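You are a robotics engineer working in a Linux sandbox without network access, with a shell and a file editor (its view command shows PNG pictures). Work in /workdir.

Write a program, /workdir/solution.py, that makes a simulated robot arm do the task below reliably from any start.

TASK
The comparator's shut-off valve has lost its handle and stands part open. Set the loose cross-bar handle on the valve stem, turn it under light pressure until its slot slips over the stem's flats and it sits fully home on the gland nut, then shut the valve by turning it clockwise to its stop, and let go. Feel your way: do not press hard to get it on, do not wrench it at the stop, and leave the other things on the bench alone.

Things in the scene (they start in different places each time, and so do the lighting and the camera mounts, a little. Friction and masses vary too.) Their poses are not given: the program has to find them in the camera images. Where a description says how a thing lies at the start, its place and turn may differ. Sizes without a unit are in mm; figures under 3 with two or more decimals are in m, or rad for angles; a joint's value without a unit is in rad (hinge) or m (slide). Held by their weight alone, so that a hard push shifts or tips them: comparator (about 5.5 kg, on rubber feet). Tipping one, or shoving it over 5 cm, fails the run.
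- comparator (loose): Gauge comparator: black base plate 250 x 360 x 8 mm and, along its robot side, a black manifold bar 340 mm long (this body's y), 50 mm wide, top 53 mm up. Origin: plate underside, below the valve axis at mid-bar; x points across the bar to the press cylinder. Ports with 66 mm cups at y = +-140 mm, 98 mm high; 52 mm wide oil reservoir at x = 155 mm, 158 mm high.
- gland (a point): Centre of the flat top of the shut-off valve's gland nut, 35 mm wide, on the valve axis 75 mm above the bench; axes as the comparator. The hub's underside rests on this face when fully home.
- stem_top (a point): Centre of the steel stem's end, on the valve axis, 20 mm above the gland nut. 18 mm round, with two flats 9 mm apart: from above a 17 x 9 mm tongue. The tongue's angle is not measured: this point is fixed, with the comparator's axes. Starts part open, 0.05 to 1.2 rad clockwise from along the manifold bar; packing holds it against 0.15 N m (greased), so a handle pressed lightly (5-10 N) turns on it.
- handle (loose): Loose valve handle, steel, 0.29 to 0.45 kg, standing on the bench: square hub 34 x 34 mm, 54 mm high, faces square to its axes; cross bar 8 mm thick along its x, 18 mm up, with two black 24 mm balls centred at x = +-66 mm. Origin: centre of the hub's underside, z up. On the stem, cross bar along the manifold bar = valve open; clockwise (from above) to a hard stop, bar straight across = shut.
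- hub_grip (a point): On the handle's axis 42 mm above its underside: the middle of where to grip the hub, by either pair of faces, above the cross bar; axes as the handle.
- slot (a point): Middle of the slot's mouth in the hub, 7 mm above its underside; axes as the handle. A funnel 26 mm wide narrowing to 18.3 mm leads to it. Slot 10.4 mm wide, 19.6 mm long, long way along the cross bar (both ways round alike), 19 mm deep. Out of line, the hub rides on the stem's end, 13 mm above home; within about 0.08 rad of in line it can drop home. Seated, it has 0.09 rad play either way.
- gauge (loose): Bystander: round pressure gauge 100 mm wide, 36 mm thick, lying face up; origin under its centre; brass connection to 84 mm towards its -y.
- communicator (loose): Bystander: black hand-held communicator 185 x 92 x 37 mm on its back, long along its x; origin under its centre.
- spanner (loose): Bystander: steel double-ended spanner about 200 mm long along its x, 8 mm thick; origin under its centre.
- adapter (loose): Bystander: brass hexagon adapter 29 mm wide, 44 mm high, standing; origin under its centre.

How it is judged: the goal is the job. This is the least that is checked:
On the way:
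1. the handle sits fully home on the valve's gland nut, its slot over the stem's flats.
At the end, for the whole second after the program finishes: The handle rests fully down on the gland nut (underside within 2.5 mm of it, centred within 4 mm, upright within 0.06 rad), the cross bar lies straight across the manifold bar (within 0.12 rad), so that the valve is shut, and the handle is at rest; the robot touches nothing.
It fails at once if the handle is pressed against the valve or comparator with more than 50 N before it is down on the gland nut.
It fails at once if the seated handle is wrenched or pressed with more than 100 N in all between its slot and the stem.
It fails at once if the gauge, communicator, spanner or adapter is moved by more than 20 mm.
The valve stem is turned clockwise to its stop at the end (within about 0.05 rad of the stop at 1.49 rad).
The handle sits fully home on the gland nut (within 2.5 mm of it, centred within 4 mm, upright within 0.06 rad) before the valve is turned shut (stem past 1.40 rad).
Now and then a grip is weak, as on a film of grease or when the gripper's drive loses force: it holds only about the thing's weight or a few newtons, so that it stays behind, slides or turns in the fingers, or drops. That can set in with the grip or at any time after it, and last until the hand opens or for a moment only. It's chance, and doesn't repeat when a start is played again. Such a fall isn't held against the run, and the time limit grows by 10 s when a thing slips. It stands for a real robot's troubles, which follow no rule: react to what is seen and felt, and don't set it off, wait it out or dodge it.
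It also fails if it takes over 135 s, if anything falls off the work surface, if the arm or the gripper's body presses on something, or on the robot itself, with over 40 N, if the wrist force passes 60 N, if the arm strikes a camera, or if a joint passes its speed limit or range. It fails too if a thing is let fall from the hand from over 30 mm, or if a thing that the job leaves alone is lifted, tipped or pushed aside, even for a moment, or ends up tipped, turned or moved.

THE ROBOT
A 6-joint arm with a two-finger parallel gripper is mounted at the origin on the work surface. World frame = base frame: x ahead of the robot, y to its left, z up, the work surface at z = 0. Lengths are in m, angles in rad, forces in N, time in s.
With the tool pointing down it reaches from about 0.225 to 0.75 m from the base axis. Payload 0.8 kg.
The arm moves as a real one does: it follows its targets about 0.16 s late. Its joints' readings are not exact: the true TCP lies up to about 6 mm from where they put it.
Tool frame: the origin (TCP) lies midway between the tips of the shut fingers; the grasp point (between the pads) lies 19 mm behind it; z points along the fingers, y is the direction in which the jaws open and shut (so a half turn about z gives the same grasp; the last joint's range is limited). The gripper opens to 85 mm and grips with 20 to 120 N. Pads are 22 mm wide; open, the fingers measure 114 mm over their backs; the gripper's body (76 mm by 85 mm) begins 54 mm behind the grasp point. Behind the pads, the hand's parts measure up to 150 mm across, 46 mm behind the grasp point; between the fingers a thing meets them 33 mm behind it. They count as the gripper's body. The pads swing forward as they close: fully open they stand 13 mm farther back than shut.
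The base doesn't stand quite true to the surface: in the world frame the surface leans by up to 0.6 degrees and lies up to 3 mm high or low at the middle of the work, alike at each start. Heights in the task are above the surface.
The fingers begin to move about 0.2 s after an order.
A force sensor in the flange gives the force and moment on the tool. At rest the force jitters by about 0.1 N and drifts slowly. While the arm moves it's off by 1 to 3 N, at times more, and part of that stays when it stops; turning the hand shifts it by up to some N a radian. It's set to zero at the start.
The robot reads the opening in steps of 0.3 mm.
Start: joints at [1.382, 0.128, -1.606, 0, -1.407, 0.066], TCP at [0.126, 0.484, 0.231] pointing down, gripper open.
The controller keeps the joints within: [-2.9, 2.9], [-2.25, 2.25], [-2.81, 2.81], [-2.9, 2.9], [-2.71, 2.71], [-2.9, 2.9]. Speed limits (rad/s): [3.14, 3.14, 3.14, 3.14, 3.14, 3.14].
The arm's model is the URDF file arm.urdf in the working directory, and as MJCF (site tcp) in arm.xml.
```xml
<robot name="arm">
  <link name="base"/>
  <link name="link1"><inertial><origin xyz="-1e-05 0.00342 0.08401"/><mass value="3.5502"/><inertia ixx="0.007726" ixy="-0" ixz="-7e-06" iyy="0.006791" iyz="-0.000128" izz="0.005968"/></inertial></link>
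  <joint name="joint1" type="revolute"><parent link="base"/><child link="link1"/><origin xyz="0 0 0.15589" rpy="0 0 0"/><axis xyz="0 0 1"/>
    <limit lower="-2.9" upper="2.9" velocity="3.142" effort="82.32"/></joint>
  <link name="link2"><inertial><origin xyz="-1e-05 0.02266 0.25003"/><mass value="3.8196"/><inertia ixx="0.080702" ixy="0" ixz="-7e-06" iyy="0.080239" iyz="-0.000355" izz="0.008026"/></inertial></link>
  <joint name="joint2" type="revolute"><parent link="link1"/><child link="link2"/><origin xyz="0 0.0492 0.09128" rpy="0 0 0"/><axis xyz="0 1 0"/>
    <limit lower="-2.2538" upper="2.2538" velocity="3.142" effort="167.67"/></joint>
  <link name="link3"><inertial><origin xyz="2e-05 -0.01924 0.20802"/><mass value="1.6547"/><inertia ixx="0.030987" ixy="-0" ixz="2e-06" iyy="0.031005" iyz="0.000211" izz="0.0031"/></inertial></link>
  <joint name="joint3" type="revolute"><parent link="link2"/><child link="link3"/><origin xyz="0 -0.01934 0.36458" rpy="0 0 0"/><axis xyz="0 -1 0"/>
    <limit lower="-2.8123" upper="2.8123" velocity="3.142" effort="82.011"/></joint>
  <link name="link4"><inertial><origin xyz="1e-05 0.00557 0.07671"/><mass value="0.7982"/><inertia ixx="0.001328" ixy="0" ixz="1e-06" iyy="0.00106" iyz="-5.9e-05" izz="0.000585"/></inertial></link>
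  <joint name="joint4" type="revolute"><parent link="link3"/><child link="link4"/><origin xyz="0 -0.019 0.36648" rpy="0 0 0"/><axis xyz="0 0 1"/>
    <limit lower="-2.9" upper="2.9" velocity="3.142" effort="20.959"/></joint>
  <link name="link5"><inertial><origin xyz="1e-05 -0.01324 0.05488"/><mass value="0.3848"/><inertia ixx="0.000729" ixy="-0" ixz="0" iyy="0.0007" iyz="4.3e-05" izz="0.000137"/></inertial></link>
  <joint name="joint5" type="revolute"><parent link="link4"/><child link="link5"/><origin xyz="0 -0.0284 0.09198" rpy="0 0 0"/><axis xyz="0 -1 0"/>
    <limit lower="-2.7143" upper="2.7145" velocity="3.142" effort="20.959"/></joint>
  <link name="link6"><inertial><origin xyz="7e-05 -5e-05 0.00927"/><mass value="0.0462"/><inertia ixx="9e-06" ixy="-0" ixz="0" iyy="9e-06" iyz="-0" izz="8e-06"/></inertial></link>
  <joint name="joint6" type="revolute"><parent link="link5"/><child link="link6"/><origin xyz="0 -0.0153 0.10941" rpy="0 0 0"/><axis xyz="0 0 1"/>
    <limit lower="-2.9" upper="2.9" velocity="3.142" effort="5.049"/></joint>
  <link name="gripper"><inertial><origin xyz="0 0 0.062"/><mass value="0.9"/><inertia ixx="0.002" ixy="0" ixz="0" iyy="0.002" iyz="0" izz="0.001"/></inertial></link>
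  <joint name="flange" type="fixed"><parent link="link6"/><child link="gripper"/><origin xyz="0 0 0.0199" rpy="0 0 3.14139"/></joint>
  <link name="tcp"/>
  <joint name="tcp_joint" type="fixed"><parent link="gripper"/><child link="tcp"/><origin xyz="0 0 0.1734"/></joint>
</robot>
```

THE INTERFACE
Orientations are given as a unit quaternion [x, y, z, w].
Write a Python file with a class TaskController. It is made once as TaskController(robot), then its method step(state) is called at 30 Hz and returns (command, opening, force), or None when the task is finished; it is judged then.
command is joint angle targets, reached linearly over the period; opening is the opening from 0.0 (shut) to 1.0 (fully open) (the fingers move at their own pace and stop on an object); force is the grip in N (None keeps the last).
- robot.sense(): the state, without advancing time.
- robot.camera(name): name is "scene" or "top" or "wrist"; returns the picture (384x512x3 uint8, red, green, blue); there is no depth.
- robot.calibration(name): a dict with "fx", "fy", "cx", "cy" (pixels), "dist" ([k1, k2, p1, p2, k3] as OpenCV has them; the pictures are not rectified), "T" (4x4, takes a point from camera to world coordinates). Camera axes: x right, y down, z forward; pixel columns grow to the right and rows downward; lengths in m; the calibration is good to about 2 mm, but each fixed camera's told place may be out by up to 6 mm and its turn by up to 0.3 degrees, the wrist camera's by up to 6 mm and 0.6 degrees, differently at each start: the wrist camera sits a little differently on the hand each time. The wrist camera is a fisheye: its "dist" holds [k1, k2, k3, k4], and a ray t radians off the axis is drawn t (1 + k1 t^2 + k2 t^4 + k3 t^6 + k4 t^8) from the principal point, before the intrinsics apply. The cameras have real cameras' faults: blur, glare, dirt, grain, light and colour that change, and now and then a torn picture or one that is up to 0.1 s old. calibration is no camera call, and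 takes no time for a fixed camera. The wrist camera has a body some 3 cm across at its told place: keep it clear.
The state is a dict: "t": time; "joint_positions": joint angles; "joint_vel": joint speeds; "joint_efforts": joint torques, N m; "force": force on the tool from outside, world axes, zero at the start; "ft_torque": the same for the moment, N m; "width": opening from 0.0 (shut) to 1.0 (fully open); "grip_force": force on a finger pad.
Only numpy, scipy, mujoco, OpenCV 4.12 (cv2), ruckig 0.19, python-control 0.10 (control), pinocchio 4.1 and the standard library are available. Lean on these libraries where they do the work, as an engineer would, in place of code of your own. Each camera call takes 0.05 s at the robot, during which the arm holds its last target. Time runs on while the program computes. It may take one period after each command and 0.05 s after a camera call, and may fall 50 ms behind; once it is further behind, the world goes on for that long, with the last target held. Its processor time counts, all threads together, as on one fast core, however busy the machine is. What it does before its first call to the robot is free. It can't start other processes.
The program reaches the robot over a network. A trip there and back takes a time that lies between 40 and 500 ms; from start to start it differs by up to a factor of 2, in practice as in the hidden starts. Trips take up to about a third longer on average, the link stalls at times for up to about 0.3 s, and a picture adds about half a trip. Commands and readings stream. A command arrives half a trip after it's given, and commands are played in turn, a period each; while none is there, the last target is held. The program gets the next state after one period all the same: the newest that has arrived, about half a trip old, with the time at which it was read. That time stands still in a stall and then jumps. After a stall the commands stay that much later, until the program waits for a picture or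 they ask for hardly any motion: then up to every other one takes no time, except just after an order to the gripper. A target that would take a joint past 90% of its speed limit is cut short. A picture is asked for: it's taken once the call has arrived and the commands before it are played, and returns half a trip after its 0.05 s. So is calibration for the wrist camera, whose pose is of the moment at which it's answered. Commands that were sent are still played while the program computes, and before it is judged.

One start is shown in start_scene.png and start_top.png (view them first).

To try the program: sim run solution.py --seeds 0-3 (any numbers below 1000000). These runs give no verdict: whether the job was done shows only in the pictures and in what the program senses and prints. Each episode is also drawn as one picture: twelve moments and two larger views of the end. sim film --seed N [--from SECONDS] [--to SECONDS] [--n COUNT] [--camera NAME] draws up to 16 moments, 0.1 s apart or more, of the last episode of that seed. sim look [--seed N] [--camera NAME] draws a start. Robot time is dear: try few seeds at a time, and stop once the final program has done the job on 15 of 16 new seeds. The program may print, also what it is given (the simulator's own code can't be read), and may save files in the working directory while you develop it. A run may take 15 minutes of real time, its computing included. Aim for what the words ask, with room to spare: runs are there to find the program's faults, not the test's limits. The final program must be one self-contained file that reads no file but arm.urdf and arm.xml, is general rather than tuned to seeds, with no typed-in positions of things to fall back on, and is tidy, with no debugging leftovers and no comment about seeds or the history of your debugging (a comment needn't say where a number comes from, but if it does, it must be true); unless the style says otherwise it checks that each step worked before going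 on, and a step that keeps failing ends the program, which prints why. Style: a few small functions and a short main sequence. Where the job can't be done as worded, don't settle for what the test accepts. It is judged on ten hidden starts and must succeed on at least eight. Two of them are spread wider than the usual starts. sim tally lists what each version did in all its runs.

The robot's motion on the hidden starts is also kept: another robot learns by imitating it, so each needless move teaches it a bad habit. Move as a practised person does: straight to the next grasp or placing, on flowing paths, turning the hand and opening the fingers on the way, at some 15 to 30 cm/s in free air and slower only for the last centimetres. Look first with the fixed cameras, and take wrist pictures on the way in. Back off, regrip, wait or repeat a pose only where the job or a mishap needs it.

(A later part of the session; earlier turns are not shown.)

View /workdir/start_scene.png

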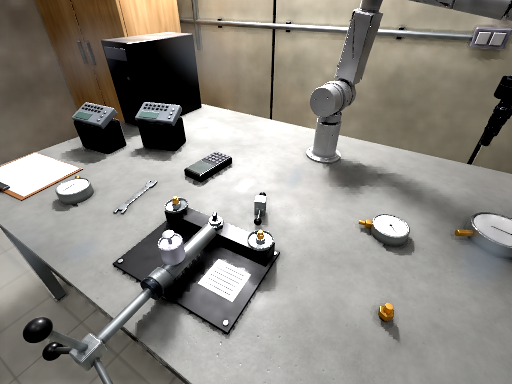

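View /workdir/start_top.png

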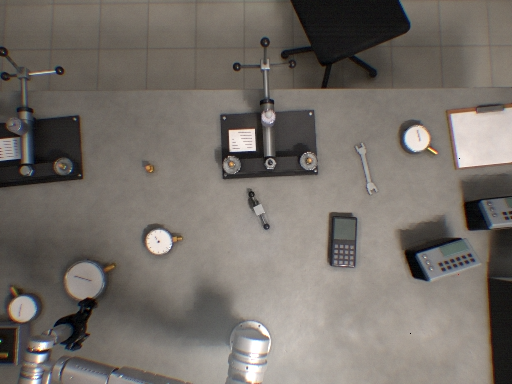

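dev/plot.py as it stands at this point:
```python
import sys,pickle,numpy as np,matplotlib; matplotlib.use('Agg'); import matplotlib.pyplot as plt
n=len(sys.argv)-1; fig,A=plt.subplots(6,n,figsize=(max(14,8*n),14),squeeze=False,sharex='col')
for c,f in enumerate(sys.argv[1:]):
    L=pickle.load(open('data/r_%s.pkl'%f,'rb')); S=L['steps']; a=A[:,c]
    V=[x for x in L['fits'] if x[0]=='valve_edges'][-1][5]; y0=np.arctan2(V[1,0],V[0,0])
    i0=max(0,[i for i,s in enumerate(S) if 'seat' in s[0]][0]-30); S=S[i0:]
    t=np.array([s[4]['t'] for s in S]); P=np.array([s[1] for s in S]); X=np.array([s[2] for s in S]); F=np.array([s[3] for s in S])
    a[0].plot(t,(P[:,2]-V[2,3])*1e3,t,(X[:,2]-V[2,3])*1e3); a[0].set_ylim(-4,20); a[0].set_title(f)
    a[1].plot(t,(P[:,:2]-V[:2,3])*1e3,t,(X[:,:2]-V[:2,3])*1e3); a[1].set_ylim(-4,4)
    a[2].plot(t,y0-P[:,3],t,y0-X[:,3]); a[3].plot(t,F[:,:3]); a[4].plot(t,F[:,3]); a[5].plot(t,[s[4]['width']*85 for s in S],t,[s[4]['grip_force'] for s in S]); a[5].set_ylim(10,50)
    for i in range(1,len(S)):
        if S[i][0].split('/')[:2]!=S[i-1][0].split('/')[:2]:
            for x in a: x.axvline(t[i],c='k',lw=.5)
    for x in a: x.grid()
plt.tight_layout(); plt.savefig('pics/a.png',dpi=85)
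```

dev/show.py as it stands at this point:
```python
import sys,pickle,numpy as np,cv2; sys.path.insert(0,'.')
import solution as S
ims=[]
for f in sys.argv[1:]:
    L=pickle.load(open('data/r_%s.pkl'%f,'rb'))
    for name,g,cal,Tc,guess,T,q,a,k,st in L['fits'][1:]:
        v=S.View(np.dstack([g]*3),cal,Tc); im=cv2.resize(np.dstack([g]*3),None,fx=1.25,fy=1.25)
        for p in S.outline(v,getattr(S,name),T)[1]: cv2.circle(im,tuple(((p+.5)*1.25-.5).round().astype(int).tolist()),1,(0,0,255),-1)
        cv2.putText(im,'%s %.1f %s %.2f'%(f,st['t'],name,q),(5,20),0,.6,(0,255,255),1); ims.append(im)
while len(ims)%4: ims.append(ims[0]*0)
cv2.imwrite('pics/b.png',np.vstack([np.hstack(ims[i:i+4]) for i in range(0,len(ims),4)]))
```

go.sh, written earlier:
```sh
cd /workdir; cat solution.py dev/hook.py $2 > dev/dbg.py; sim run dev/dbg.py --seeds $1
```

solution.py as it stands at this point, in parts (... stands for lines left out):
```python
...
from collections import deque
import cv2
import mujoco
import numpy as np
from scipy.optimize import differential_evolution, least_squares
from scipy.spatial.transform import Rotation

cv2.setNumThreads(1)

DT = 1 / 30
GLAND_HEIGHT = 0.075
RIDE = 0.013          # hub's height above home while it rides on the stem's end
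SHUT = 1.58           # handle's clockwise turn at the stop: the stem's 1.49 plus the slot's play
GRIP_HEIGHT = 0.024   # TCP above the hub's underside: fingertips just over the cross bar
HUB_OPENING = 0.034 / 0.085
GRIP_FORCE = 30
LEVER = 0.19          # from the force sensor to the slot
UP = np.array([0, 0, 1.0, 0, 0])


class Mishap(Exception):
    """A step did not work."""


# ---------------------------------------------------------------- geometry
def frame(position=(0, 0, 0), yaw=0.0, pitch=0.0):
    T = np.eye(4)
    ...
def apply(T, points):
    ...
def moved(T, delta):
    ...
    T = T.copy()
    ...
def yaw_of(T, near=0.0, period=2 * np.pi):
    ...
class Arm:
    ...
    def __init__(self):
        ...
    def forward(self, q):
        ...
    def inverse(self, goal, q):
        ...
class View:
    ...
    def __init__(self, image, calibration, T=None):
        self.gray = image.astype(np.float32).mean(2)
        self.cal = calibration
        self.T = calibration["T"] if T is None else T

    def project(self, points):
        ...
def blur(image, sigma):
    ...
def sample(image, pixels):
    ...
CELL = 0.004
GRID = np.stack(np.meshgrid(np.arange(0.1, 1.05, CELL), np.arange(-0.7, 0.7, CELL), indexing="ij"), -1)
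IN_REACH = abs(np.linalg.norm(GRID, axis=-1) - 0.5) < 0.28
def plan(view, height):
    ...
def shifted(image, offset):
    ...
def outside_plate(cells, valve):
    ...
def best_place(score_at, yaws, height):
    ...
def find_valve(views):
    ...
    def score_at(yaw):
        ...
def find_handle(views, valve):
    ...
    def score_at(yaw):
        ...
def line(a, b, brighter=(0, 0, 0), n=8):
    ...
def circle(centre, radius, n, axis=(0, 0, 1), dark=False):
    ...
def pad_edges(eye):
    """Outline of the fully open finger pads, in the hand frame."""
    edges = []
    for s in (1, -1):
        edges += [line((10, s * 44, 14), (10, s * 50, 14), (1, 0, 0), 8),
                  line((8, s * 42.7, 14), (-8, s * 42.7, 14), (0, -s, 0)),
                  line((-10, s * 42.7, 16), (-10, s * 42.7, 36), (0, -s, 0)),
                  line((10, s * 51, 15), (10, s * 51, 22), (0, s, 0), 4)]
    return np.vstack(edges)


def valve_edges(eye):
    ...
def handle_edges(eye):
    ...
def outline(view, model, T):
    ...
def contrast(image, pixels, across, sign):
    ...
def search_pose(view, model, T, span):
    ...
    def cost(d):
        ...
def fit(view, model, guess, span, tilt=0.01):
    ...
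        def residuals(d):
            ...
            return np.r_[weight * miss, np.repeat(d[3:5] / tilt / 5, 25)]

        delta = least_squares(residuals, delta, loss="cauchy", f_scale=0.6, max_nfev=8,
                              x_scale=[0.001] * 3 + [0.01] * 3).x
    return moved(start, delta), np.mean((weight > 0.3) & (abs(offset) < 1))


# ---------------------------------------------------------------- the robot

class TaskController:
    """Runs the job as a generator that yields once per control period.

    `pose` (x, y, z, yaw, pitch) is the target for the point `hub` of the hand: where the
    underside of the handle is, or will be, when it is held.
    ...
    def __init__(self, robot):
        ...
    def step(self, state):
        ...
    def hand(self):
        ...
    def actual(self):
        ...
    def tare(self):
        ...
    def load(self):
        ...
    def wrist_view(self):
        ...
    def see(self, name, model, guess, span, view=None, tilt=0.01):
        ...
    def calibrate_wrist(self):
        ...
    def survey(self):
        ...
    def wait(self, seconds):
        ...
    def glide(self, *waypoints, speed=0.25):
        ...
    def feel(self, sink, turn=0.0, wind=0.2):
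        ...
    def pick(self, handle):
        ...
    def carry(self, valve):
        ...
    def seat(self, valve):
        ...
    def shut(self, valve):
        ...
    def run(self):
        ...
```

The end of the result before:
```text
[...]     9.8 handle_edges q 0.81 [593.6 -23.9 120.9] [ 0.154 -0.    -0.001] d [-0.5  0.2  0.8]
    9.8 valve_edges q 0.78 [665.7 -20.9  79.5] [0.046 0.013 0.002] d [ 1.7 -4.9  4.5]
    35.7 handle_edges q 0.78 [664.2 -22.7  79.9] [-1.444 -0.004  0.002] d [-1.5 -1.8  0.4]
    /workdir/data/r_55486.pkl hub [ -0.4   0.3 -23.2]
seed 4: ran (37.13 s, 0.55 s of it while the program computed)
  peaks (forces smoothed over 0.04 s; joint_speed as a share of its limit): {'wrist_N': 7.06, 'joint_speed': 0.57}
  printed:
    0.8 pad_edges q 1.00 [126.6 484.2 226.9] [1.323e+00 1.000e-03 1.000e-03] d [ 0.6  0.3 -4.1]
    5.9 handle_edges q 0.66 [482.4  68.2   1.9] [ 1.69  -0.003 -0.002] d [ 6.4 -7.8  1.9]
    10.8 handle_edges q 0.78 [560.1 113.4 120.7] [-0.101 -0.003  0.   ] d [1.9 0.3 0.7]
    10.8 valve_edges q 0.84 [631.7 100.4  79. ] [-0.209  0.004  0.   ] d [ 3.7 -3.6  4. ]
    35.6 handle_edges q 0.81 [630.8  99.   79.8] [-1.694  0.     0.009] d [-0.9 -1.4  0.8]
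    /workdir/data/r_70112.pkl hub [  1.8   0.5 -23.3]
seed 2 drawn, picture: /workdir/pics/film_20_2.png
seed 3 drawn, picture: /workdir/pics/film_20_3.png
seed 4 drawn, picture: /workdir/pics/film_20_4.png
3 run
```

```bash
cd /workdir; python3 dev/plot.py 55240 55486 70112; python3 dev/show.py 55240 55486 70112
```

View /workdir/pics/a.png

View /workdir/pics/b.png

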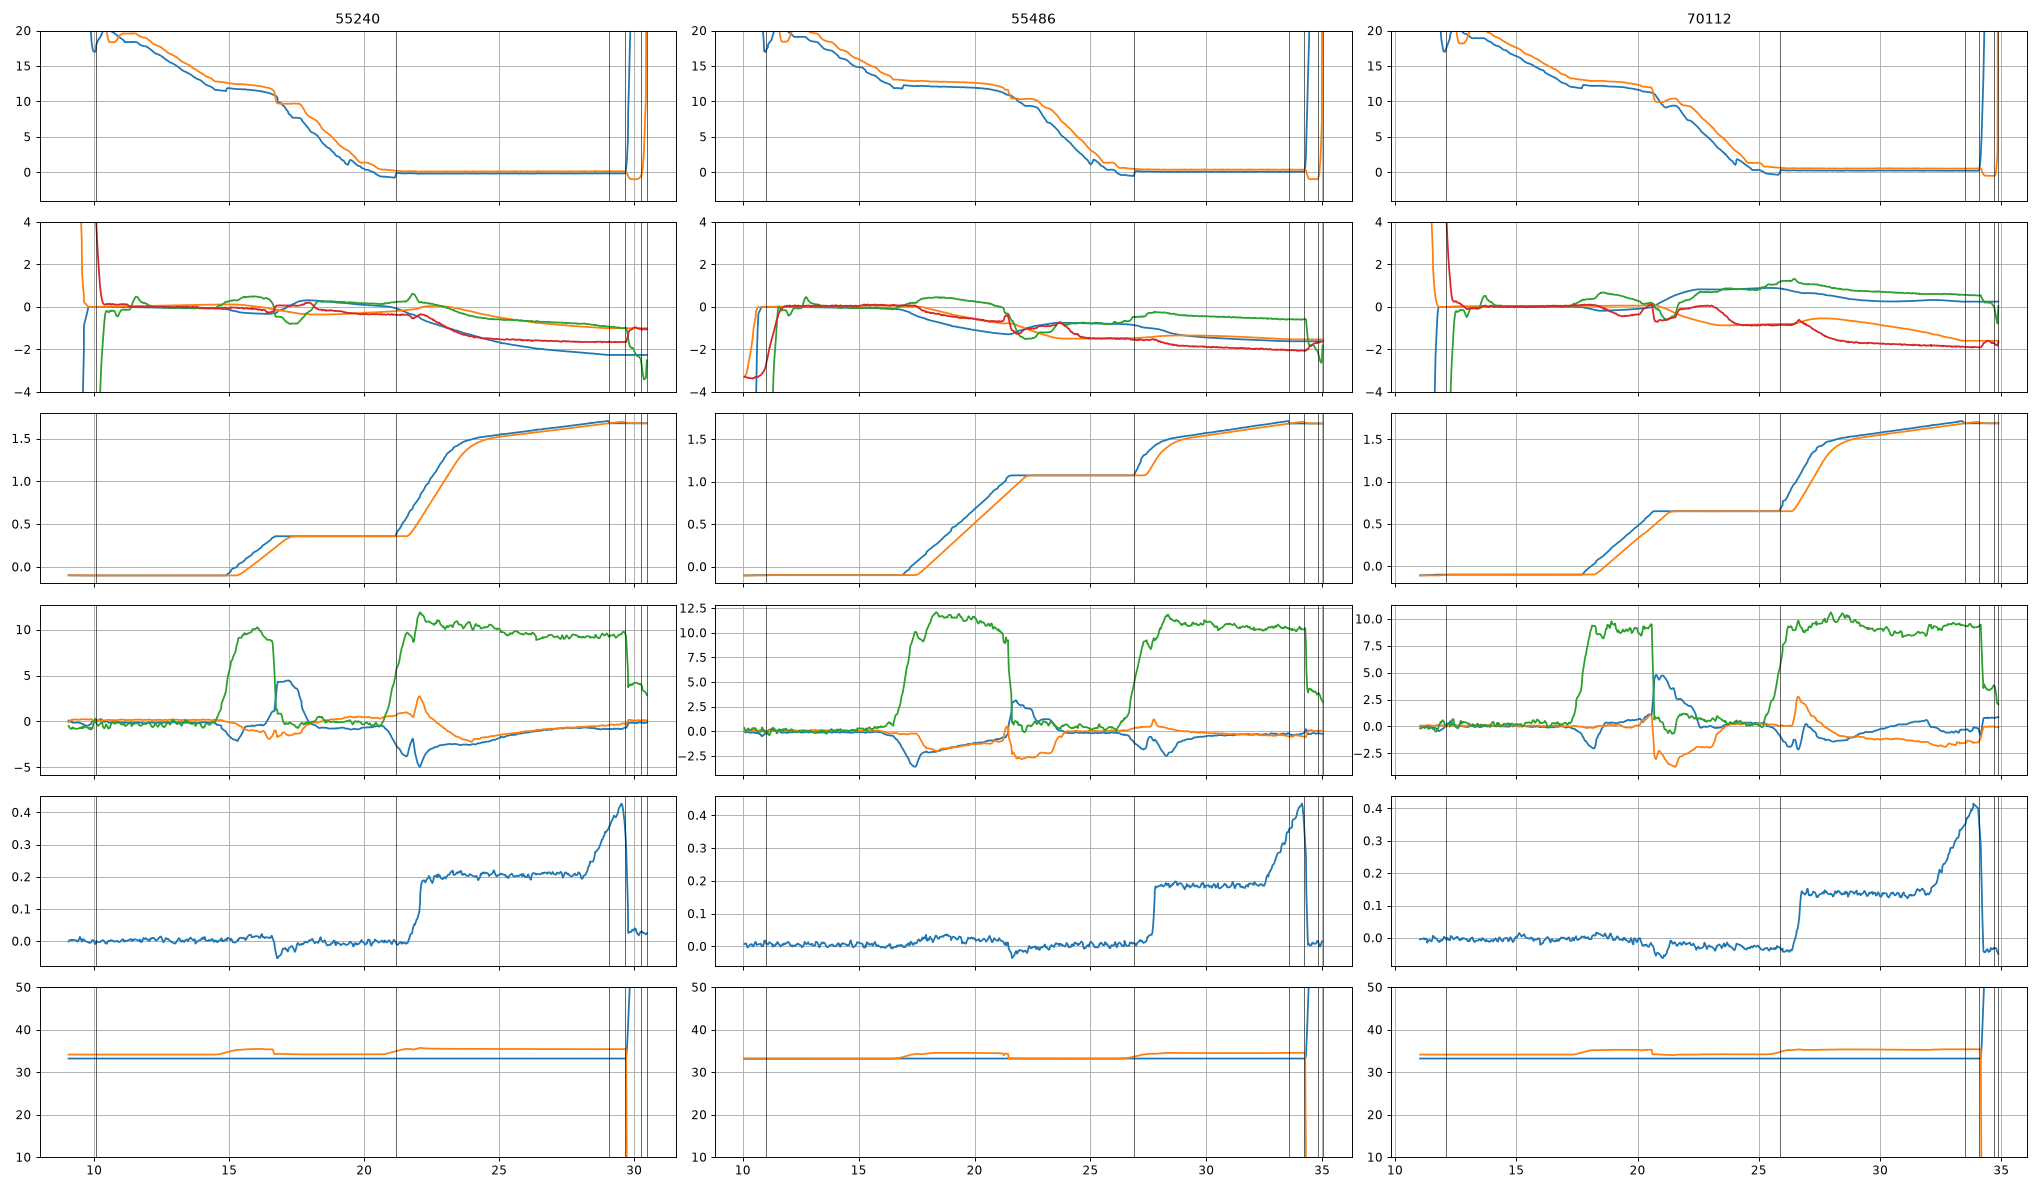

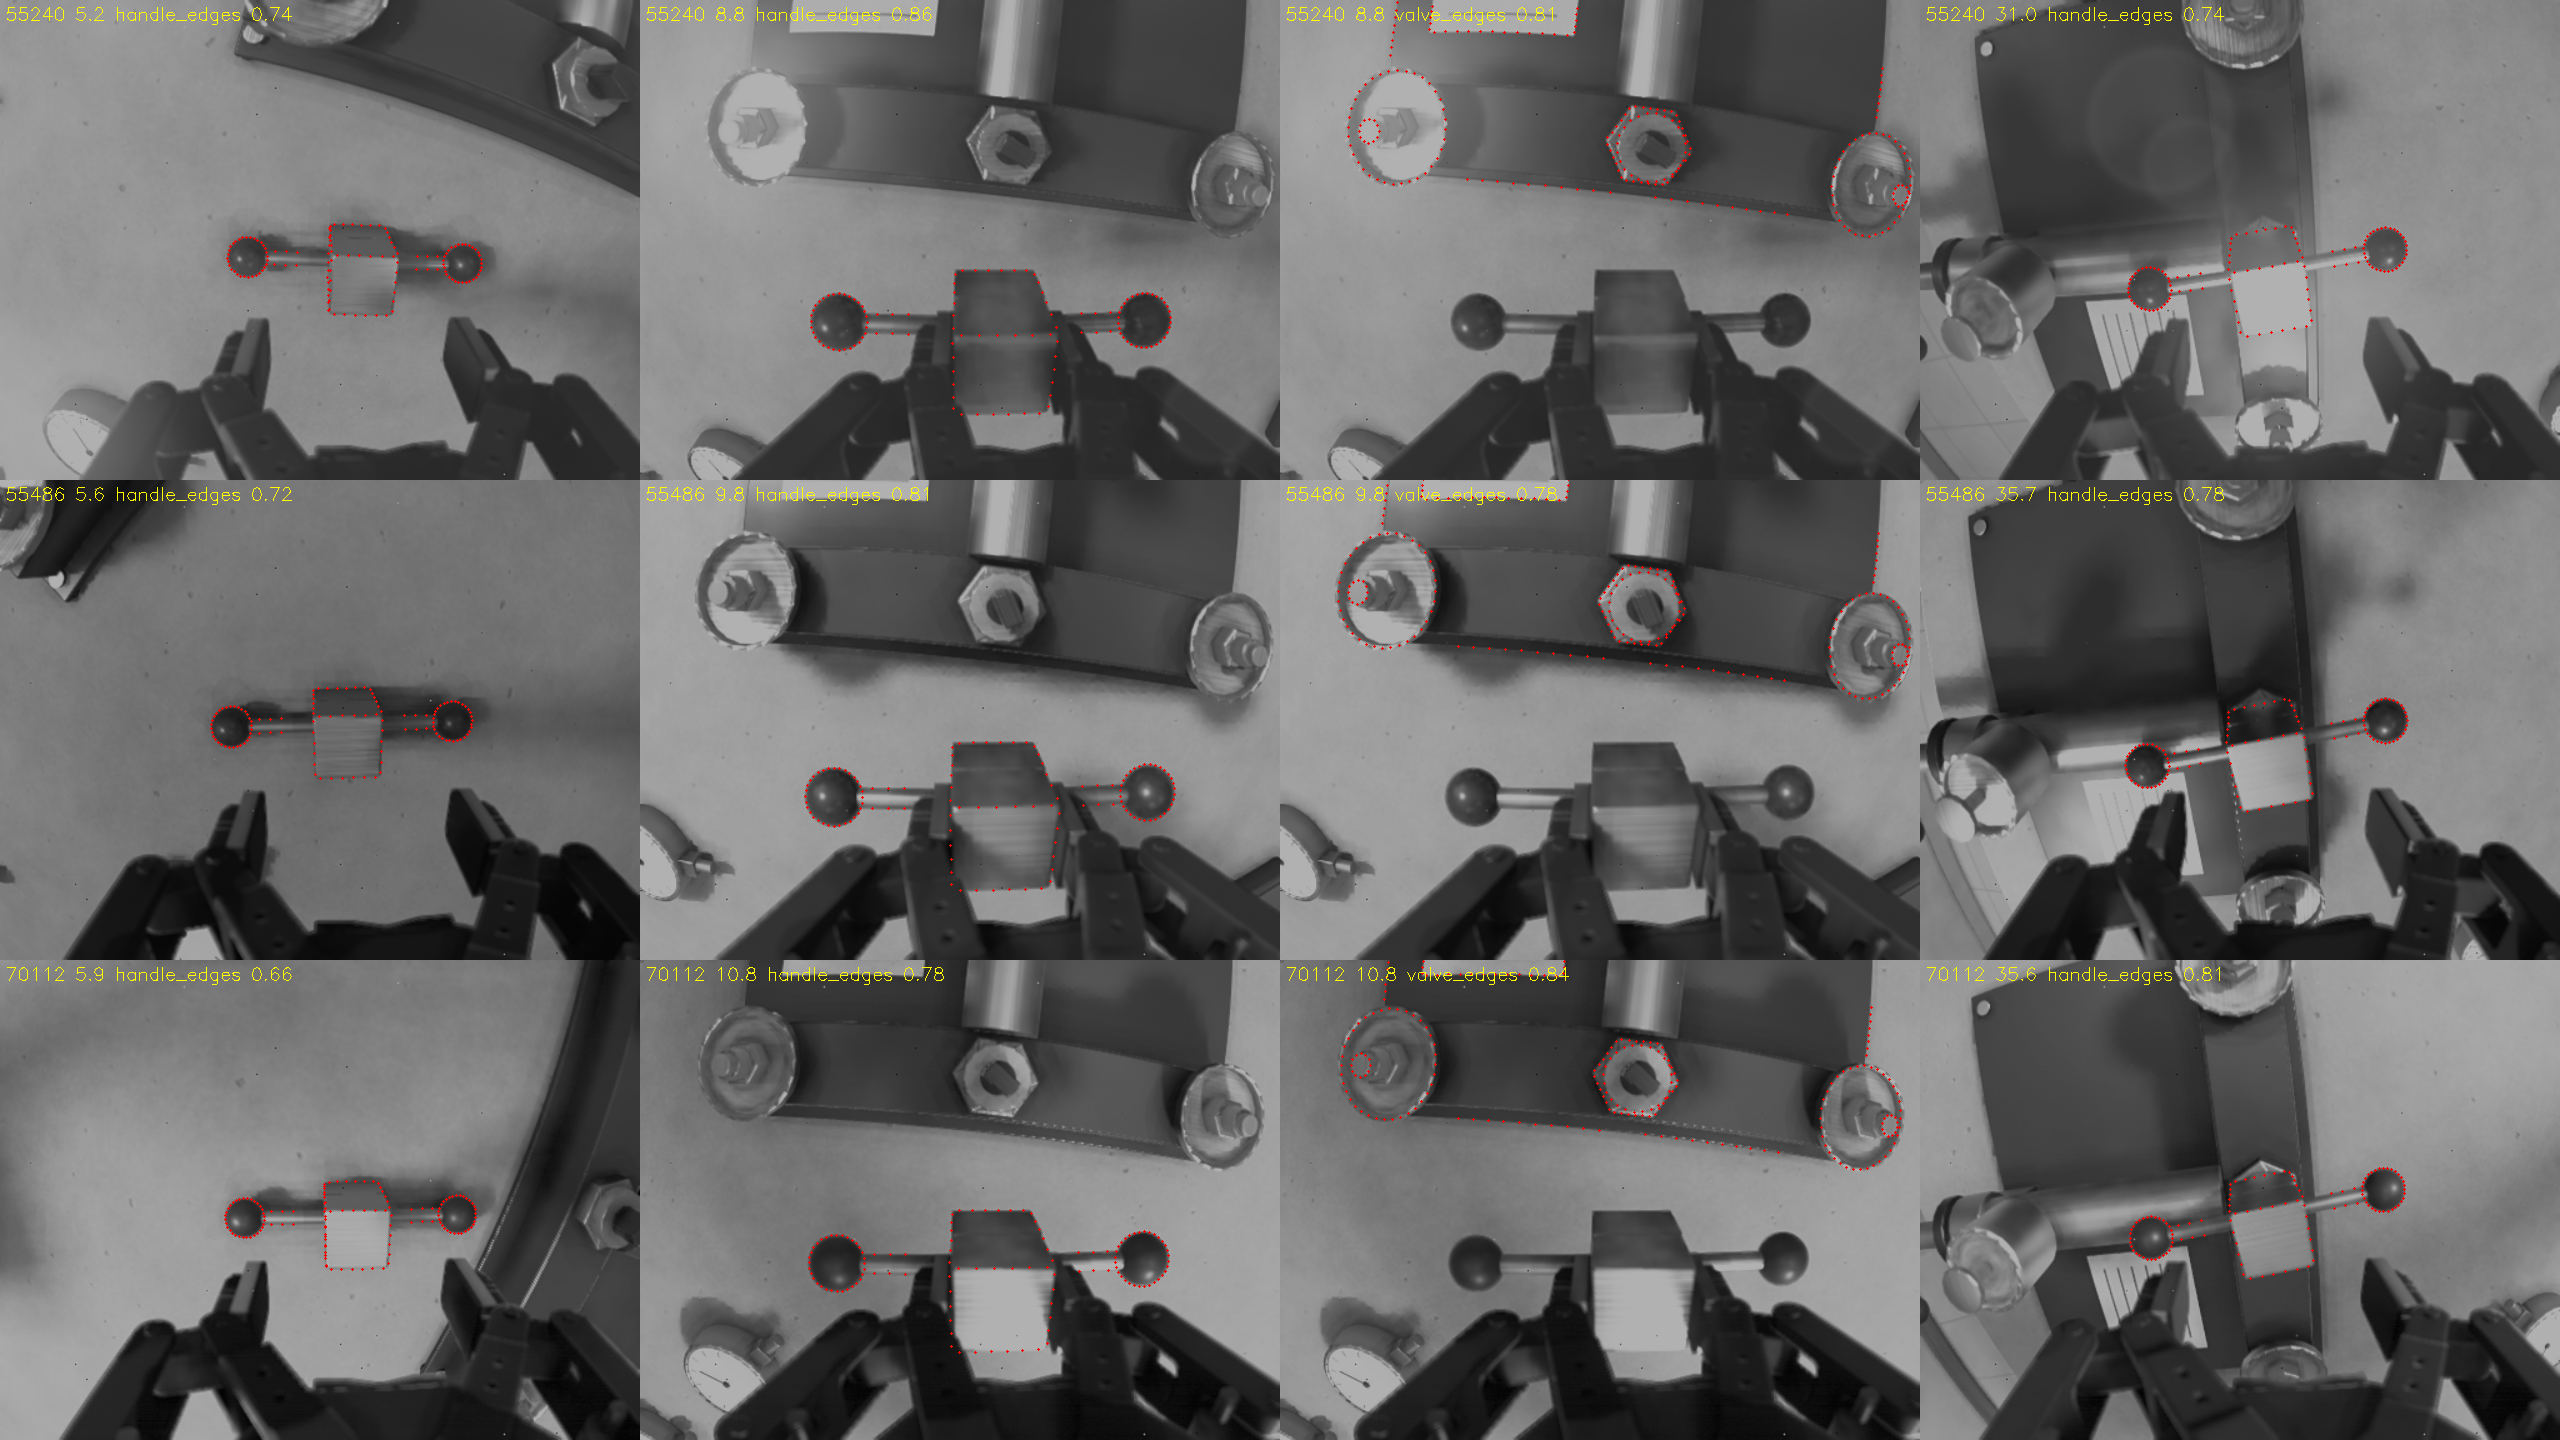

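```bash
cd /workdir; cat > dev/tmp2.py <<'E'
def _run(self):
        self.calibrate_wrist()
        valve, handle = self.survey()
        yield from self.pick(handle)
        valve=yield from self.carry(valve)
        yield from self.seat(valve)
        y0=yaw_of(valve)
        def look(tag):
            yield from self.wait(.6)
            T=self.see('h',handle_edges,frame(valve[:3,3],self.pose[3]+.05),[.004,.004,.004,.15])
            print(tag,'hand %.3f handle %.3f torque %.3f'%(y0-self.actual()[3],y0-yaw_of(T),self.load()[3]))
        for a in (1.2,1.55,1.62,1.66,1.70,1.62,1.58):
            while abs(y0-a-self.pose[3])>1e-4:
                self.pose[3]+=np.clip(y0-a-self.pose[3],-.01,.01); yield from self.feel(.0002)
            yield from look(a)
        self.opening=.55; yield from look('open')
        self.opening=0; yield from self.wait(.8)
        yield from self.glide(self.pose+.035*UP,self.pose+.045*UP+np.r_[-.07*valve[:2,0],0,1.58,0]); yield from self.wait(.3)
        self.see('v',valve_edges,valve,[.004,.004,.004,.02])
TaskController.run=_run
E
bash dev/go.sh 2 dev/tmp2.py | grep -v handle_edges; python3 - <<'E'
import sys,pickle,numpy as np,cv2
import solution as S
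L=pickle.load(open('data/r_55240.pkl','rb')); out=[]
for name,g,cal,Tc,guess,T,q,a,k,st in L['fits']:
    if name=='valve_edges':
        v=S.View(np.dstack([g]*3),cal,Tc); xs,ys=np.meshgrid(np.arange(.025,-.025,-.0001),np.arange(.025,-.025,-.0001),indexing='ij')
        im=cv2.remap(g,v.project(S.apply(T,np.dstack([xs,ys,0*xs+.02]))).astype('f'),None,cv2.INTER_CUBIC); im=cv2.cvtColor(cv2.normalize(im,None,0,400,cv2.NORM_MINMAX),cv2.COLOR_GRAY2BGR)
        for s in(1,-1):
            P=S.apply(S.frame(yaw=-1.49),np.array([[s*.0045,-.02,0],[s*.0045,.02,0]])); cv2.line(im,*[(int(250-p[1]*1e4),int(250-p[0]*1e4)) for p in P],(0,0,255))
        out.append(im)
cv2.imwrite('pics/a.png',np.hstack(out))
E
```

View /workdir/pics/a.png

```text
seed 2: ran (40.73 s, 1.04 s of it while the program computed)
  peaks (forces smoothed over 0.04 s; joint_speed as a share of its limit): {'wrist_N': 8.74, 'joint_speed': 0.49}
  printed:
    0.7 pad_edges q 1.00 [125.9 478.3 230.9] [1.307 0.    0.   ] d [-0.  -5.6 -0.2]
    8.8 valve_edges q 0.81 [650.6 -15.1  79.7] [-0.198  0.007 -0.006] d [-5.4 -7.1  4.7]
    1.2 hand 1.198 handle 1.196 torque 0.206
    1.55 hand 1.548 handle 1.544 torque 0.201
    1.62 hand 1.618 handle 1.614 torque 0.217
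    1.66 hand 1.658 handle 1.653 torque 0.268
    1.7 hand 1.697 handle 1.685 torque 0.385
    1.62 hand 1.620 handle 1.616 torque 0.060
    1.58 hand 1.580 handle 1.577 torque 0.003
    open hand 1.580 handle 1.577 torque 0.024
    39.2 valve_edges q 0.79 [650.1 -14.6  78.7] [-0.193  0.008 -0.006] d [-0.5  0.5 -1. ]
    /workdir/data/r_55240.pkl hub [ -0.1   0.2 -23.4]
seed 2 drawn, picture: /workdir/pics/film_21_2.png
1 run
```

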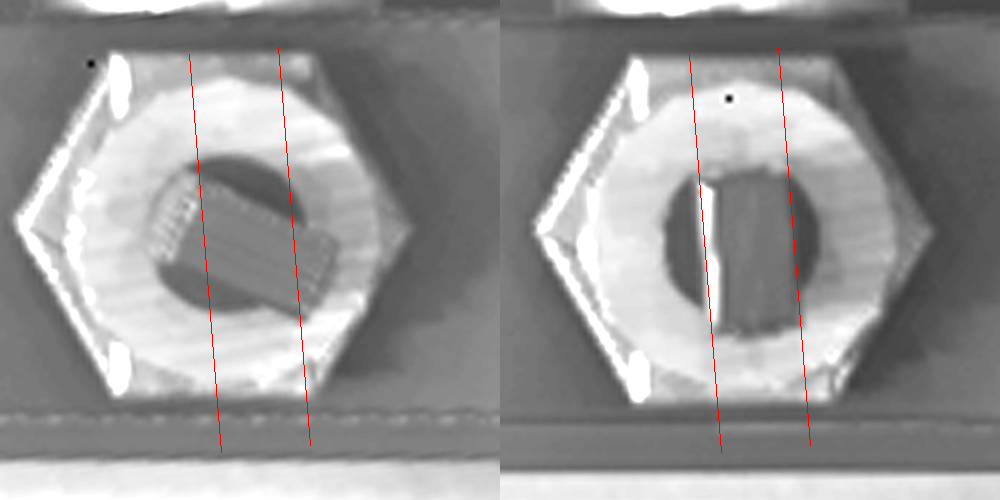

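```bash
cd /workdir; python3 - <<'E'
s=open('solution.py').read()
s=s.replace('''SHUT = 1.58           # handle's clockwise turn at the stop: the stem's 1.49 plus the slot's play
''','''ACROSS = np.pi / 2    # handle's clockwise turn from open to shut
''')
s=s.replace('''HUB_OPENING = 0.034 / 0.085
GRIP_FORCE = 30
''','''GRIP_FORCE = 30
OPEN = 0.8            # finger opening that clears the hub and stays inside the balls
GOOD_FIT = 0.5        # share of a model's edge points that must be seen
''')
s=s.replace('''line((10, s * 44, 14), (10, s * 50, 14), (1, 0, 0), 8),
                  line((8, s * 42.7, 14), (-8, s * 42.7, 14), (0, -s, 0)),
                  line((-10, s * 42.7, 16), (-10, s * 42.7, 36), (0, -s, 0)),
                  line((10, s * 51, 15), (10, s * 51, 22), (0, s, 0), 4)]''','''line((8.6, s * 44, 14), (8.6, s * 50, 14), (1, 0, 0)),
                  line((6.6, s * 42.7, 14), (-9.4, s * 42.7, 14), (0, -s, 0)),
                  line((-11.4, s * 42.7, 16), (-11.4, s * 42.7, 36), (0, -s, 0)),
                  line((8.6, s * 51, 15), (8.6, s * 51, 22), (0, s, 0), 4)]''')
s=s[:s.index('# ---------------------------------------------------------------- the robot')]
s+='''def find_fallen(view, valve):
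    """The handle's pose in a wrist picture, standing or lying on either side, and the fit's quality."""
    bench = View(view.image[:235], view.cal, view.T)    # the rows above the fingers
    rough, _ = find_handle([bench], valve)
    guesses = [rough @ frame((0, 0, 0.018), pitch=k * np.pi / 2) @ frame((0, 0, -0.018)) for k in (0, 1, -1)]
    return max((fit(view, handle_edges, g, [0.012, 0.012, 0.012, 0.15], 0.2) for g in guesses),
               key=lambda result: result[1])


# ---------------------------------------------------------------- senses and motions

class Body:
    """The robot's senses and motions. Motions are generators that yield once per control period.

    `pose` (x, y, z, yaw, pitch) is the target for the point `hub` of the hand frame: where the
    underside of the handle is, or will be once it is held.
    """

    def __init__(self, robot):
        self.arm = Arm()
        self.robot = robot
        self.state = robot.sense()
        self.q = self.state["joint_positions"]
        self.hub = np.array([0, 0, -GRIP_HEIGHT])
        self.pose = self.actual()
        self.velocity = np.zeros(5)
        self.opening = 1.0
        self.readings = deque(maxlen=10)
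        self.zero = np.zeros(4)
        self.last_held = self.pose.copy()

    def take(self, state):
        self.state = state
        (mx, my, mz), fz = state["ft_torque"], state["force"][2]
        self.readings.append([-my / LEVER, mx / LEVER, fz, mz])    # moments drift less than side forces
        if self.holding():
            self.last_held = self.actual()

    def command(self):
        self.q = self.arm.inverse(frame(self.pose[:3], *self.pose[3:]) @ frame(-self.hub), self.q)
        return self.q, self.opening, GRIP_FORCE

    def hand(self):
        return self.arm.forward(self.state["joint_positions"])

    def actual(self):
        hand, q = self.hand(), self.state["joint_positions"]
        return np.r_[apply(hand, self.hub), yaw_of(hand, q[0] - q[5]), 0]

    def set_hub(self, hub):
        """Change the steered point without moving the hand."""
        self.pose[:3] = apply(frame(self.pose[:3], *self.pose[3:]), hub - self.hub)
        self.hub = hub

    def holding(self):
        return self.opening == 0 and 0.031 < self.state["width"] * 0.085 < 0.046

    def firm(self):
        return self.holding() and self.state["grip_force"] > 0.7 * GRIP_FORCE

    def tare(self):
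        self.zero = np.mean(self.readings, 0)

    def load(self):
        """Force x, y, z on the hub and moment about z, since the last tare."""
        return np.mean(list(self.readings)[-3:], 0) - self.zero

    def wrist_view(self):
        image = self.robot.camera("wrist")
        self.state = self.robot.sense()
        return View(image, self.lens, self.hand() @ self.mount)

    def see(self, name, model, guess, span, tilt=0.01, view=None):
        """Fit a model in a wrist picture, taking another if the fit is poor."""
        for _ in range(3):
            T, quality = fit(view or self.wrist_view(), model, guess, span, tilt)
            if quality > GOOD_FIT:
                return T
            view = None
        raise Mishap(f"cannot make out the {name}")

    def calibrate_wrist(self):
        """Correct the told camera mount by where the finger pads appear."""
        self.lens = self.robot.calibration("wrist")
        hand = self.hand()
        self.mount = np.linalg.inv(hand) @ self.lens["T"]
        pads = self.see("finger pads", pad_edges, hand, [0.011, 0.01, 0.01, 0.015], 0.003)
        self.mount = np.linalg.inv(pads) @ self.lens["T"]

    def measure_hold(self, view=None):
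        """Find where the hub sits in the fingers; it may have slid down."""
        guess = self.hand() @ frame((0, 0, -GRIP_HEIGHT - 0.012))
        held = self.see("held handle", handle_edges, guess, [0.008, 0.003, 0.016, 0.03], 0.1, view)
        self.set_hub(apply(np.linalg.inv(self.hand()), held[:3, 3]))

    def wait(self, seconds):
        for _ in range(round(seconds / DT)):
            yield

    def glide(self, *waypoints, speed=0.25, settle=0.0):
        """Minimum-jerk legs, each begun before the last is over so that corners are rounded."""
        start = self.pose.copy()
        legs = np.diff([start, *waypoints], axis=0)
        length, turn = np.linalg.norm(legs[:, :3], axis=1), abs(legs[:, 3:]).max(1)
        spans = 0.35 + np.maximum(1.15 * length / speed, turn / 1.2)
        begins = np.r_[0, np.cumsum(spans[:-1] - 0.55 * np.minimum(spans[:-1], spans[1:]))]
        for t in np.arange(DT, begins[-1] + spans[-1] + settle + DT, DT):
            u = np.clip((t - begins) / spans, 0, 1)
            self.pose = start + (u**3 * (10 - 15 * u + 6 * u**2)) @ legs
            yield

    def halt(self):
        """Brake smoothly and wait for the readings to catch up."""
        for _ in self.wait(0.8):
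            self.pose += 0.75 * self.velocity * DT
            yield

    def feel(self, sink, turn=0.0):
        """One period by touch: give way sideways, bear down and turn clockwise at `turn` rad/s.

        The target lies at most `sink` below the measured height. The arm is a spring of about
        10 N/mm, so this bounds the force however late the readings come.
        """
        load = self.load()
        rise = 0.006 if load[2] > TOUCH else 0.0
        self.pose[:2] += np.clip(0.00015 * load[:2], -0.002, 0.002) * DT
        self.pose[2] += np.clip(self.actual()[2] - sink - self.pose[2], -0.007 * DT, rise * DT)
        self.pose[3] -= min(turn, -self.velocity[3] + 3 * DT) * DT
        yield

    def sink_to(self, surface):
        """One period of descent by touch, easing off near the height where contact is expected."""
        yield from self.feel(np.clip(self.actual()[2] - surface + 0.0005, 0.0011, 0.003))

    def guarded(self, motion, holds):
        for _ in motion:
            if not holds():
                raise Mishap("the handle is slipping")
            yield

    def close(self):
        self.opening = 0.0
        for _ in self.wait(2.5):
            yield
            if self.firm():
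                return
        raise Mishap("no firm grip on the hub")

    def release(self):
        self.opening = OPEN
        for _ in self.wait(2.5):
            yield
            if self.state["width"] > 0.5:
                return
        raise Mishap("the fingers do not open")


# ---------------------------------------------------------------- the job

class TaskController(Body):
    def __init__(self, robot):
        super().__init__(robot)
        self.job = self.run()

    def step(self, state):
        self.take(state)
        before = frame(self.pose[:3], *self.pose[3:]), self.hub, self.pose.copy()
        try:
            next(self.job)
        except StopIteration:
            return None
        self.velocity = (self.pose - before[2]) / DT * (self.hub is before[1])
        return self.command()

    def at_valve(self, x=0.0, z=0.0, turn=START):
        """The pose at this offset from the gland nut, turned clockwise from open."""
        return np.r_[apply(self.valve, np.array([x, 0, z])), yaw_of(self.valve) - turn, 0]

    def turned(self):
        """The target's clockwise turn from open."""
        return yaw_of(self.valve) - self.pose[3]

    def over_stem(self, position, within=0.008):
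        return np.linalg.norm(position[:2] - self.valve[:2, 3]) < within

    def survey(self):
        """Find the valve and the handle roughly with the fixed cameras."""
        for _ in range(3):
            views = [View(self.robot.camera(name), self.robot.calibration(name)) for name in ("top", "scene")]
            self.valve, plate_score = find_valve(views)
            handle, ball_score = find_handle(views, self.valve)
            if plate_score > 0.3 and ball_score > 0.85:
                return handle
        raise Mishap("cannot find the comparator and the handle")

    def grasp_pose(self, handle):
        """Jaws along the cross bar, whichever way round suits the turn that is to come."""
        ahead = -ACROSS / 2 if self.over_stem(handle[:3, 3]) else 0.4
        return np.r_[handle[:3, 3], yaw_of(handle, yaw_of(self.valve) + ahead, np.pi), 0]

    def approach(self, handle):
        """Move over the roughly known handle and measure its pose."""
        self.opening = OPEN
        yield from self.glide(self.grasp_pose(handle) + 0.085 * UP, settle=0.2)
        return self.see("handle", handle_edges, handle, [0.025, 0.025, 0.012, 0.2], 0.03)

    def grasp(self, handle):
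        self.spot = self.grasp_pose(handle)
        yield from self.glide(self.spot + 0.035 * UP, self.spot, speed=0.18)
        self.tare()
        yield from self.close()

    def carry(self):
        """Bring the hub just over the stem, measuring both in one picture on the way."""
        short = self.at_valve(-0.07, 0.045)
        yield from self.guarded(self.glide(self.pose + 0.06 * UP, short, settle=0.3), self.firm)
        view = self.wrist_view()
        self.valve = self.see("valve", valve_edges, self.valve, [0.022, 0.022, 0.012, 0.08], view=view)
        self.measure_hold(view)
        if self.hub[2] < -GRIP_HEIGHT - 0.008:
            raise Mishap("the handle has slid in the fingers")
        self.tare()
        path = self.at_valve(z=0.035), self.at_valve(z=RIDE + 0.0035)
        yield from self.guarded(self.glide(*path, speed=0.18), self.firm)

    def seat(self):
        """Turn the handle on the stem's end under light pressure until it drops, and follow it home."""
        home = self.valve[2, 3]
        direction = 1 if self.turned() < 1.2 else -1
        for _ in self.guarded(self.wait(25), self.holding):
            height, push = self.actual()[2] - home, self.load()[2]
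            if push < TOUCH:
                yield from self.sink_to(home + RIDE * (height > RIDE - 0.002))
            elif height < 0.0025:
                return
            elif START - 0.1 < self.turned() + 0.1 * direction < 1.5:    # never turns the stem near shut
                yield from self.feel(0.00085 - 0.00006 * push, 0.3 * direction)
            else:
                break
        raise Mishap("the slot has not gone over the stem")

    def shut(self):
        """Turn until the stop is felt, then ease back to straight across so that nothing springs."""
        for _ in self.guarded(self.wait(10), self.firm):
            push, torque = self.load()[2:]
            if torque > 0.3 and yaw_of(self.valve) - self.actual()[3] > ACROSS + 0.04:
                yield from self.glide(np.r_[self.pose[:3], yaw_of(self.valve) - ACROSS, 0])
                return
            if torque > 0.5 or self.turned() > ACROSS + 0.25:
                break
            rate = np.clip(3 * (ACROSS + 0.11 - self.turned()), 0.035, 0.7)
            yield from self.feel(0.0006 - 0.00006 * push, rate)
        raise Mishap("the valve's stop is not where it should be")

    def check(self):
        """Lift the hand clear and see that the handle is home and straight across."""
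        yield from self.glide(self.pose + 0.06 * UP, settle=0.2)
        goal = self.valve @ frame(yaw=-ACROSS)
        error = np.linalg.inv(goal) @ self.see("fitted handle", handle_edges, goal, [0.006, 0.006, 0.015, 0.2])
        if abs(error[2, 3]) > 0.003 or abs(yaw_of(error)) > 0.09:
            raise Mishap("the handle is not home and straight across")

    def set_down(self):
        """Lower a badly held handle on to the nearest support: the stem or the bench."""
        self.tare()
        if not self.over_stem(self.pose, 0.035):
            self.measure_hold()
            spots = self.spot, self.at_valve(-0.075, -GLAND_HEIGHT)
            place = min(spots, key=lambda p: np.linalg.norm(p[:2] - self.pose[:2]))
            clear = 0.005
        else:
            place, clear = self.at_valve(z=RIDE), 1.0
        height = self.pose[2] - place[2]
        path = place + height * UP, place + min(height, clear) * UP
        yield from self.guarded(self.glide(*path, speed=0.08), self.holding)
        for _ in self.guarded(self.wait(10), self.holding):
            if self.load()[2] > TOUCH:
                return
            yield from self.sink_to(place[2])

    def find_again(self):
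        """Look for the handle where it was last held, then on the bench around."""
        x, y, _, yaw, _ = self.last_held
        height = self.valve[2, 3] + RIDE / 2 if self.over_stem(self.last_held) else self.valve[2, 3] - GLAND_HEIGHT
        self.set_hub(np.array([0, 0, -GRIP_HEIGHT]))
        yield from self.glide(np.r_[x, y, max(self.pose[2], height + 0.06), yaw, 0], settle=0.2)
        handle, quality = fit(self.wrist_view(), handle_edges, frame((x, y, height), yaw), [0.02, 0.02, 0.012, 0.3], 0.05)
        if quality > GOOD_FIT + 0.1:
            return handle
        higher = np.r_[x, y, 0.17, yaw_of(self.valve), 0] - 0.06 * np.r_[self.valve[:3, 0], 0, 0]
        yield from self.glide(np.r_[self.pose[:2], 0.14, yaw, 0], higher, settle=0.2)
        handle, quality = find_fallen(self.wrist_view(), self.valve)
        if quality < GOOD_FIT:
            raise Mishap("cannot find the fallen handle")
        if handle[2, 2] < 0.7:
            handle = yield from self.stand_up(handle)
        return (yield from self.approach(handle))

    def stand_up(self, handle):
        raise Mishap("lying")

    def recover(self):
        """Free the hand safely and return the handle's pose."""
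        yield from self.halt()
        on_stem = self.over_stem(self.pose) and self.pose[2] < self.valve[2, 3] + RIDE + 0.002
        if self.holding() and not on_stem:
            yield from self.set_down()
        yield from self.release()
        return (yield from self.find_again())

    def run(self):
        try:
            self.calibrate_wrist()
            handle = yield from self.approach(self.survey())
        except Mishap as why:
            return print("Giving up:", why)
        for attempt in range(6):
            try:
                if attempt:
                    handle = yield from self.recover()
                yield from self.grasp(handle)
                if not self.over_stem(self.pose):
                    yield from self.carry()
                yield from self.seat()
                yield from self.shut()
                yield from self.release()
                yield from self.check()
                return print("The handle is home and the valve is shut.")
            except Mishap as why:
                print(f"At {self.state['t']:.1f} s: {why}.")
        print("Giving up: too many mishaps.")
'''
s=s.replace('''        self.gray = image''','''        self.image = image
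        self.gray = image''')
s=s.replace('''LEVER =''','''START = -0.1          # turn at which the search for the flats begins
TOUCH = 3.0           # upward force on the hub that counts as contact
LEVER =''')
open('solution.py','w').write(s)
E
cat > dev/v8.py <<'E'
import sys,pickle,glob,time; sys.path.insert(0,'.')
from solution import *
for f in sorted(glob.glob('data/p0_*')):
    d=pickle.load(open(f,'rb')); vs=[View(d[c],d[c+'_cal']) for c in('top','scene')]
    V,a=find_valve(vs); H,b=find_handle(vs,V); hand=Arm().forward(d['state']['joint_positions'])
    T,q=fit(View(d['wrist'],d['wrist_cal']),pad_edges,hand,[.011,.01,.01,.015],.003)
    print(round(a,2),round(b,2),V[:2,3],H[:2,3],q,(np.linalg.inv(hand)@T)[:3,3].round(4)*1e3)
E
python3 dev/v8.py; bash dev/go.sh 5-8
```

```text
0.78 1.31 [ 0.66  -0.024] [ 0.476 -0.152] 1.0 [ 4.7 -1.8 -2.5]
0.71 1.27 [ 0.624 -0.068] [ 0.388 -0.176] 1.0 [-2.9  3.5 -2.3]
0.74 1.36 [ 0.664 -0.016] [0.44 0.08] 1.0 [ 1.1 -0.6  2.8]
0.81 1.08 [ 0.676 -0.08 ] [0.428 0.016] 0.9285714285714286 [-2.8 -2.   2. ]
0.73 1.41 [0.624 0.032] [0.476 0.004] 1.0 [2.8 0.  4. ]
0.73 1.45 [0.596 0.076] [0.428 0.136] 0.9464285714285714 [ 0.6 -2.8  1.6]
0.62 1.25 [ 0.672 -0.068] [0.416 0.056] 1.0 [-4.  -2.1 -0.9]
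0.48 1.41 [0.668 0.124] [0.516 0.06 ] 0.9821428571428571 [-0.8  1.7  1.6]
0.82 1.43 [ 0.656 -0.008] [0.536 0.096] 1.0 [-4.  -1.4 -0.2]
0.77 1.45 [ 0.66  -0.028] [0.464 0.032] 1.0 [ 0.8 -2.2  4.8]
0.6 1.34 [0.656 0.076] [ 0.436 -0.012] 1.0 [-1.6  3.7  1.5]
0.74 1.45 [ 0.696 -0.052] [0.44  0.168] 1.0 [ 0.7 -3.6  3.1]
0.67 1.35 [0.628 0.104] [0.476 0.076] 1.0 [ 1.8 -0.5 -4.2]
0.65 1.46 [0.588 0.112] [0.428 0.036] 1.0 [0.6 1.3 1.9]
seed 5: ran (32.02 s, 0.48 s of it while the program computed)
  peaks (forces smoothed over 0.04 s; joint_speed as a share of its limit): {'wrist_N': 7.87, 'joint_speed': 0.33}
  printed:
    1.2 pad_edges q 1.00 [129.  488.  228.6] [1.31 0.   0.  ] d [ 3.   4.1 -2.5]
    7.8 handle_edges q 0.64 [ 470.  -155.1    1.7] [ 0.332 -0.016 -0.009] d [-6.  -3.1  1.7]
    12.5 valve_edges q 0.71 [662.  -26.7  79.9] [-0.104  0.007 -0.001] d [ 2.  -2.7  4.9]
    12.5 handle_edges q 0.82 [591.  -16.9 120.6] [ 0.003 -0.009 -0.002] d [ 0.8  0.2 12.6]
    30.4 handle_edges q 0.68 [661.8 -27.2  79.4] [-1.682e+00 -9.000e-03  1.000e-03] d [-0.3 -0.5 -0.4]
    The handle is home and the valve is shut.
    /workdir/data/r_78515.pkl hub [  0.8   0.2 -23.4]
seed 6: ran (26.11 s, 0.52 s of it while the program computed)
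  peaks (forces smoothed over 0.04 s; joint_speed as a share of its limit): {'wrist_N': 6.93, 'joint_speed': 0.48}
  printed:
    0.8 pad_edges q 1.00 [128.3 484.1 235.8] [1.321e+00 1.000e-03 1.000e-03] d [2.3 0.2 4.8]
    6.3 handle_edges q 0.57 [464.3  28.5   1.8] [ 1.439 -0.011 -0.007] d [ 0.3 -3.5  1.8]
    10.8 valve_edges q 0.78 [660.9 -30.3  78.6] [-0.066  0.011 -0.   ] d [ 0.9 -2.3  3.6]
    10.8 handle_edges q 0.75 [591.7 -24.2 121. ] [ 0.051 -0.007 -0.002] d [ 1.7  0.2 12.9]
    24.6 handle_edges q 0.73 [660.4 -29.8  79.3] [-1.64  -0.002  0.002] d [-0.4  0.5  0.8]
    The handle is home and the valve is shut.
    /workdir/data/r_68928.pkl hub [  1.7   0.1 -23.1]
seed 7: ran (39.14 s, 0.59 s of it while the program computed)
  peaks (forces smoothed over 0.04 s; joint_speed as a share of its limit): {'wrist_N': 10.57, 'joint_speed': 0.29}
  printed:
    0.9 pad_edges q 1.00 [124.9 484.8 233. ] [1.321 0.    0.   ] d [-1.1  1.   2. ]
    6.2 handle_edges q 0.66 [431.8  32.2   1.6] [ 2.924e+00 -1.000e-03  8.000e-03] d [ 3.8 -3.8  1.6]
    10.4 valve_edges q 0.81 [594.  105.6  78.6] [-0.131  0.014 -0.002] d [ 6.  -6.4  3.6]
    10.4 handle_edges q 0.78 [518.8 122.3 120.9] [-0.051  0.016  0.007] d [ 0.2  0.2 12.9]
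    At 18.6 s: the slot has not gone over the stem.
    21.4 handle_edges q 0.77 [594.3 105.3  91.7] [-1.558  0.009 -0.006] d [-0.4  0.2  6.6]
    37.5 handle_edges q 0.75 [592.7 105.6  78.6] [-1.704  0.004 -0.004] d [-1.3 -0.   0. ]
    The handle is home and the valve is shut.
    /workdir/data/r_52739.pkl hub [  0.   0. -24.]
seed 8: ran (31.68 s, 0.55 s of it while the program computed)
  peaks (forces smoothed over 0.04 s; joint_speed as a share of its limit): {'wrist_N': 10.3, 'joint_speed': 0.57}
  printed:
    0.7 pad_edges q 0.98 [124.1 483.5 232.6] [ 1.309  0.    -0.   ] d [-1.9 -0.3  1.6]
    5.8 handle_edges q 0.69 [513.9  53.9   2.8] [ 2.084  0.005 -0.017] d [-2.1 -6.1  2.8]
    10.7 valve_edges q 0.84 [665.  121.4  79.6] [ 0.149  0.005 -0.009] d [-3.  -2.6  4.6]
    10.7 handle_edges q 0.79 [600.7 114.  120.5] [ 0.255 -0.005 -0.006] d [ 2.   0.6 12.4]
    At 21.1 s: the slot has not gone over the stem.
    24.0 handle_edges q 0.75 [665.3 122.   80.3] [-1.143e+00 -1.000e-03 -2.000e-03] d [-1.   0.5 -5.8]
    30.2 handle_edges q 0.75 [664.6 122.1  79.7] [-1.425  0.002 -0.006] d [-0.4  0.6  0.1]
    The handle is home and the valve is shut.
    /workdir/data/r_59061.pkl hub [  0.   0. -24.]
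seed 5 drawn, picture: /workdir/pics/film_25_5.png
seed 6 drawn, picture: /workdir/pics/film_25_6.png
seed 7 drawn, picture: /workdir/pics/film_25_7.png
seed 8 drawn, picture: /workdir/pics/film_25_8.png
4 run
```

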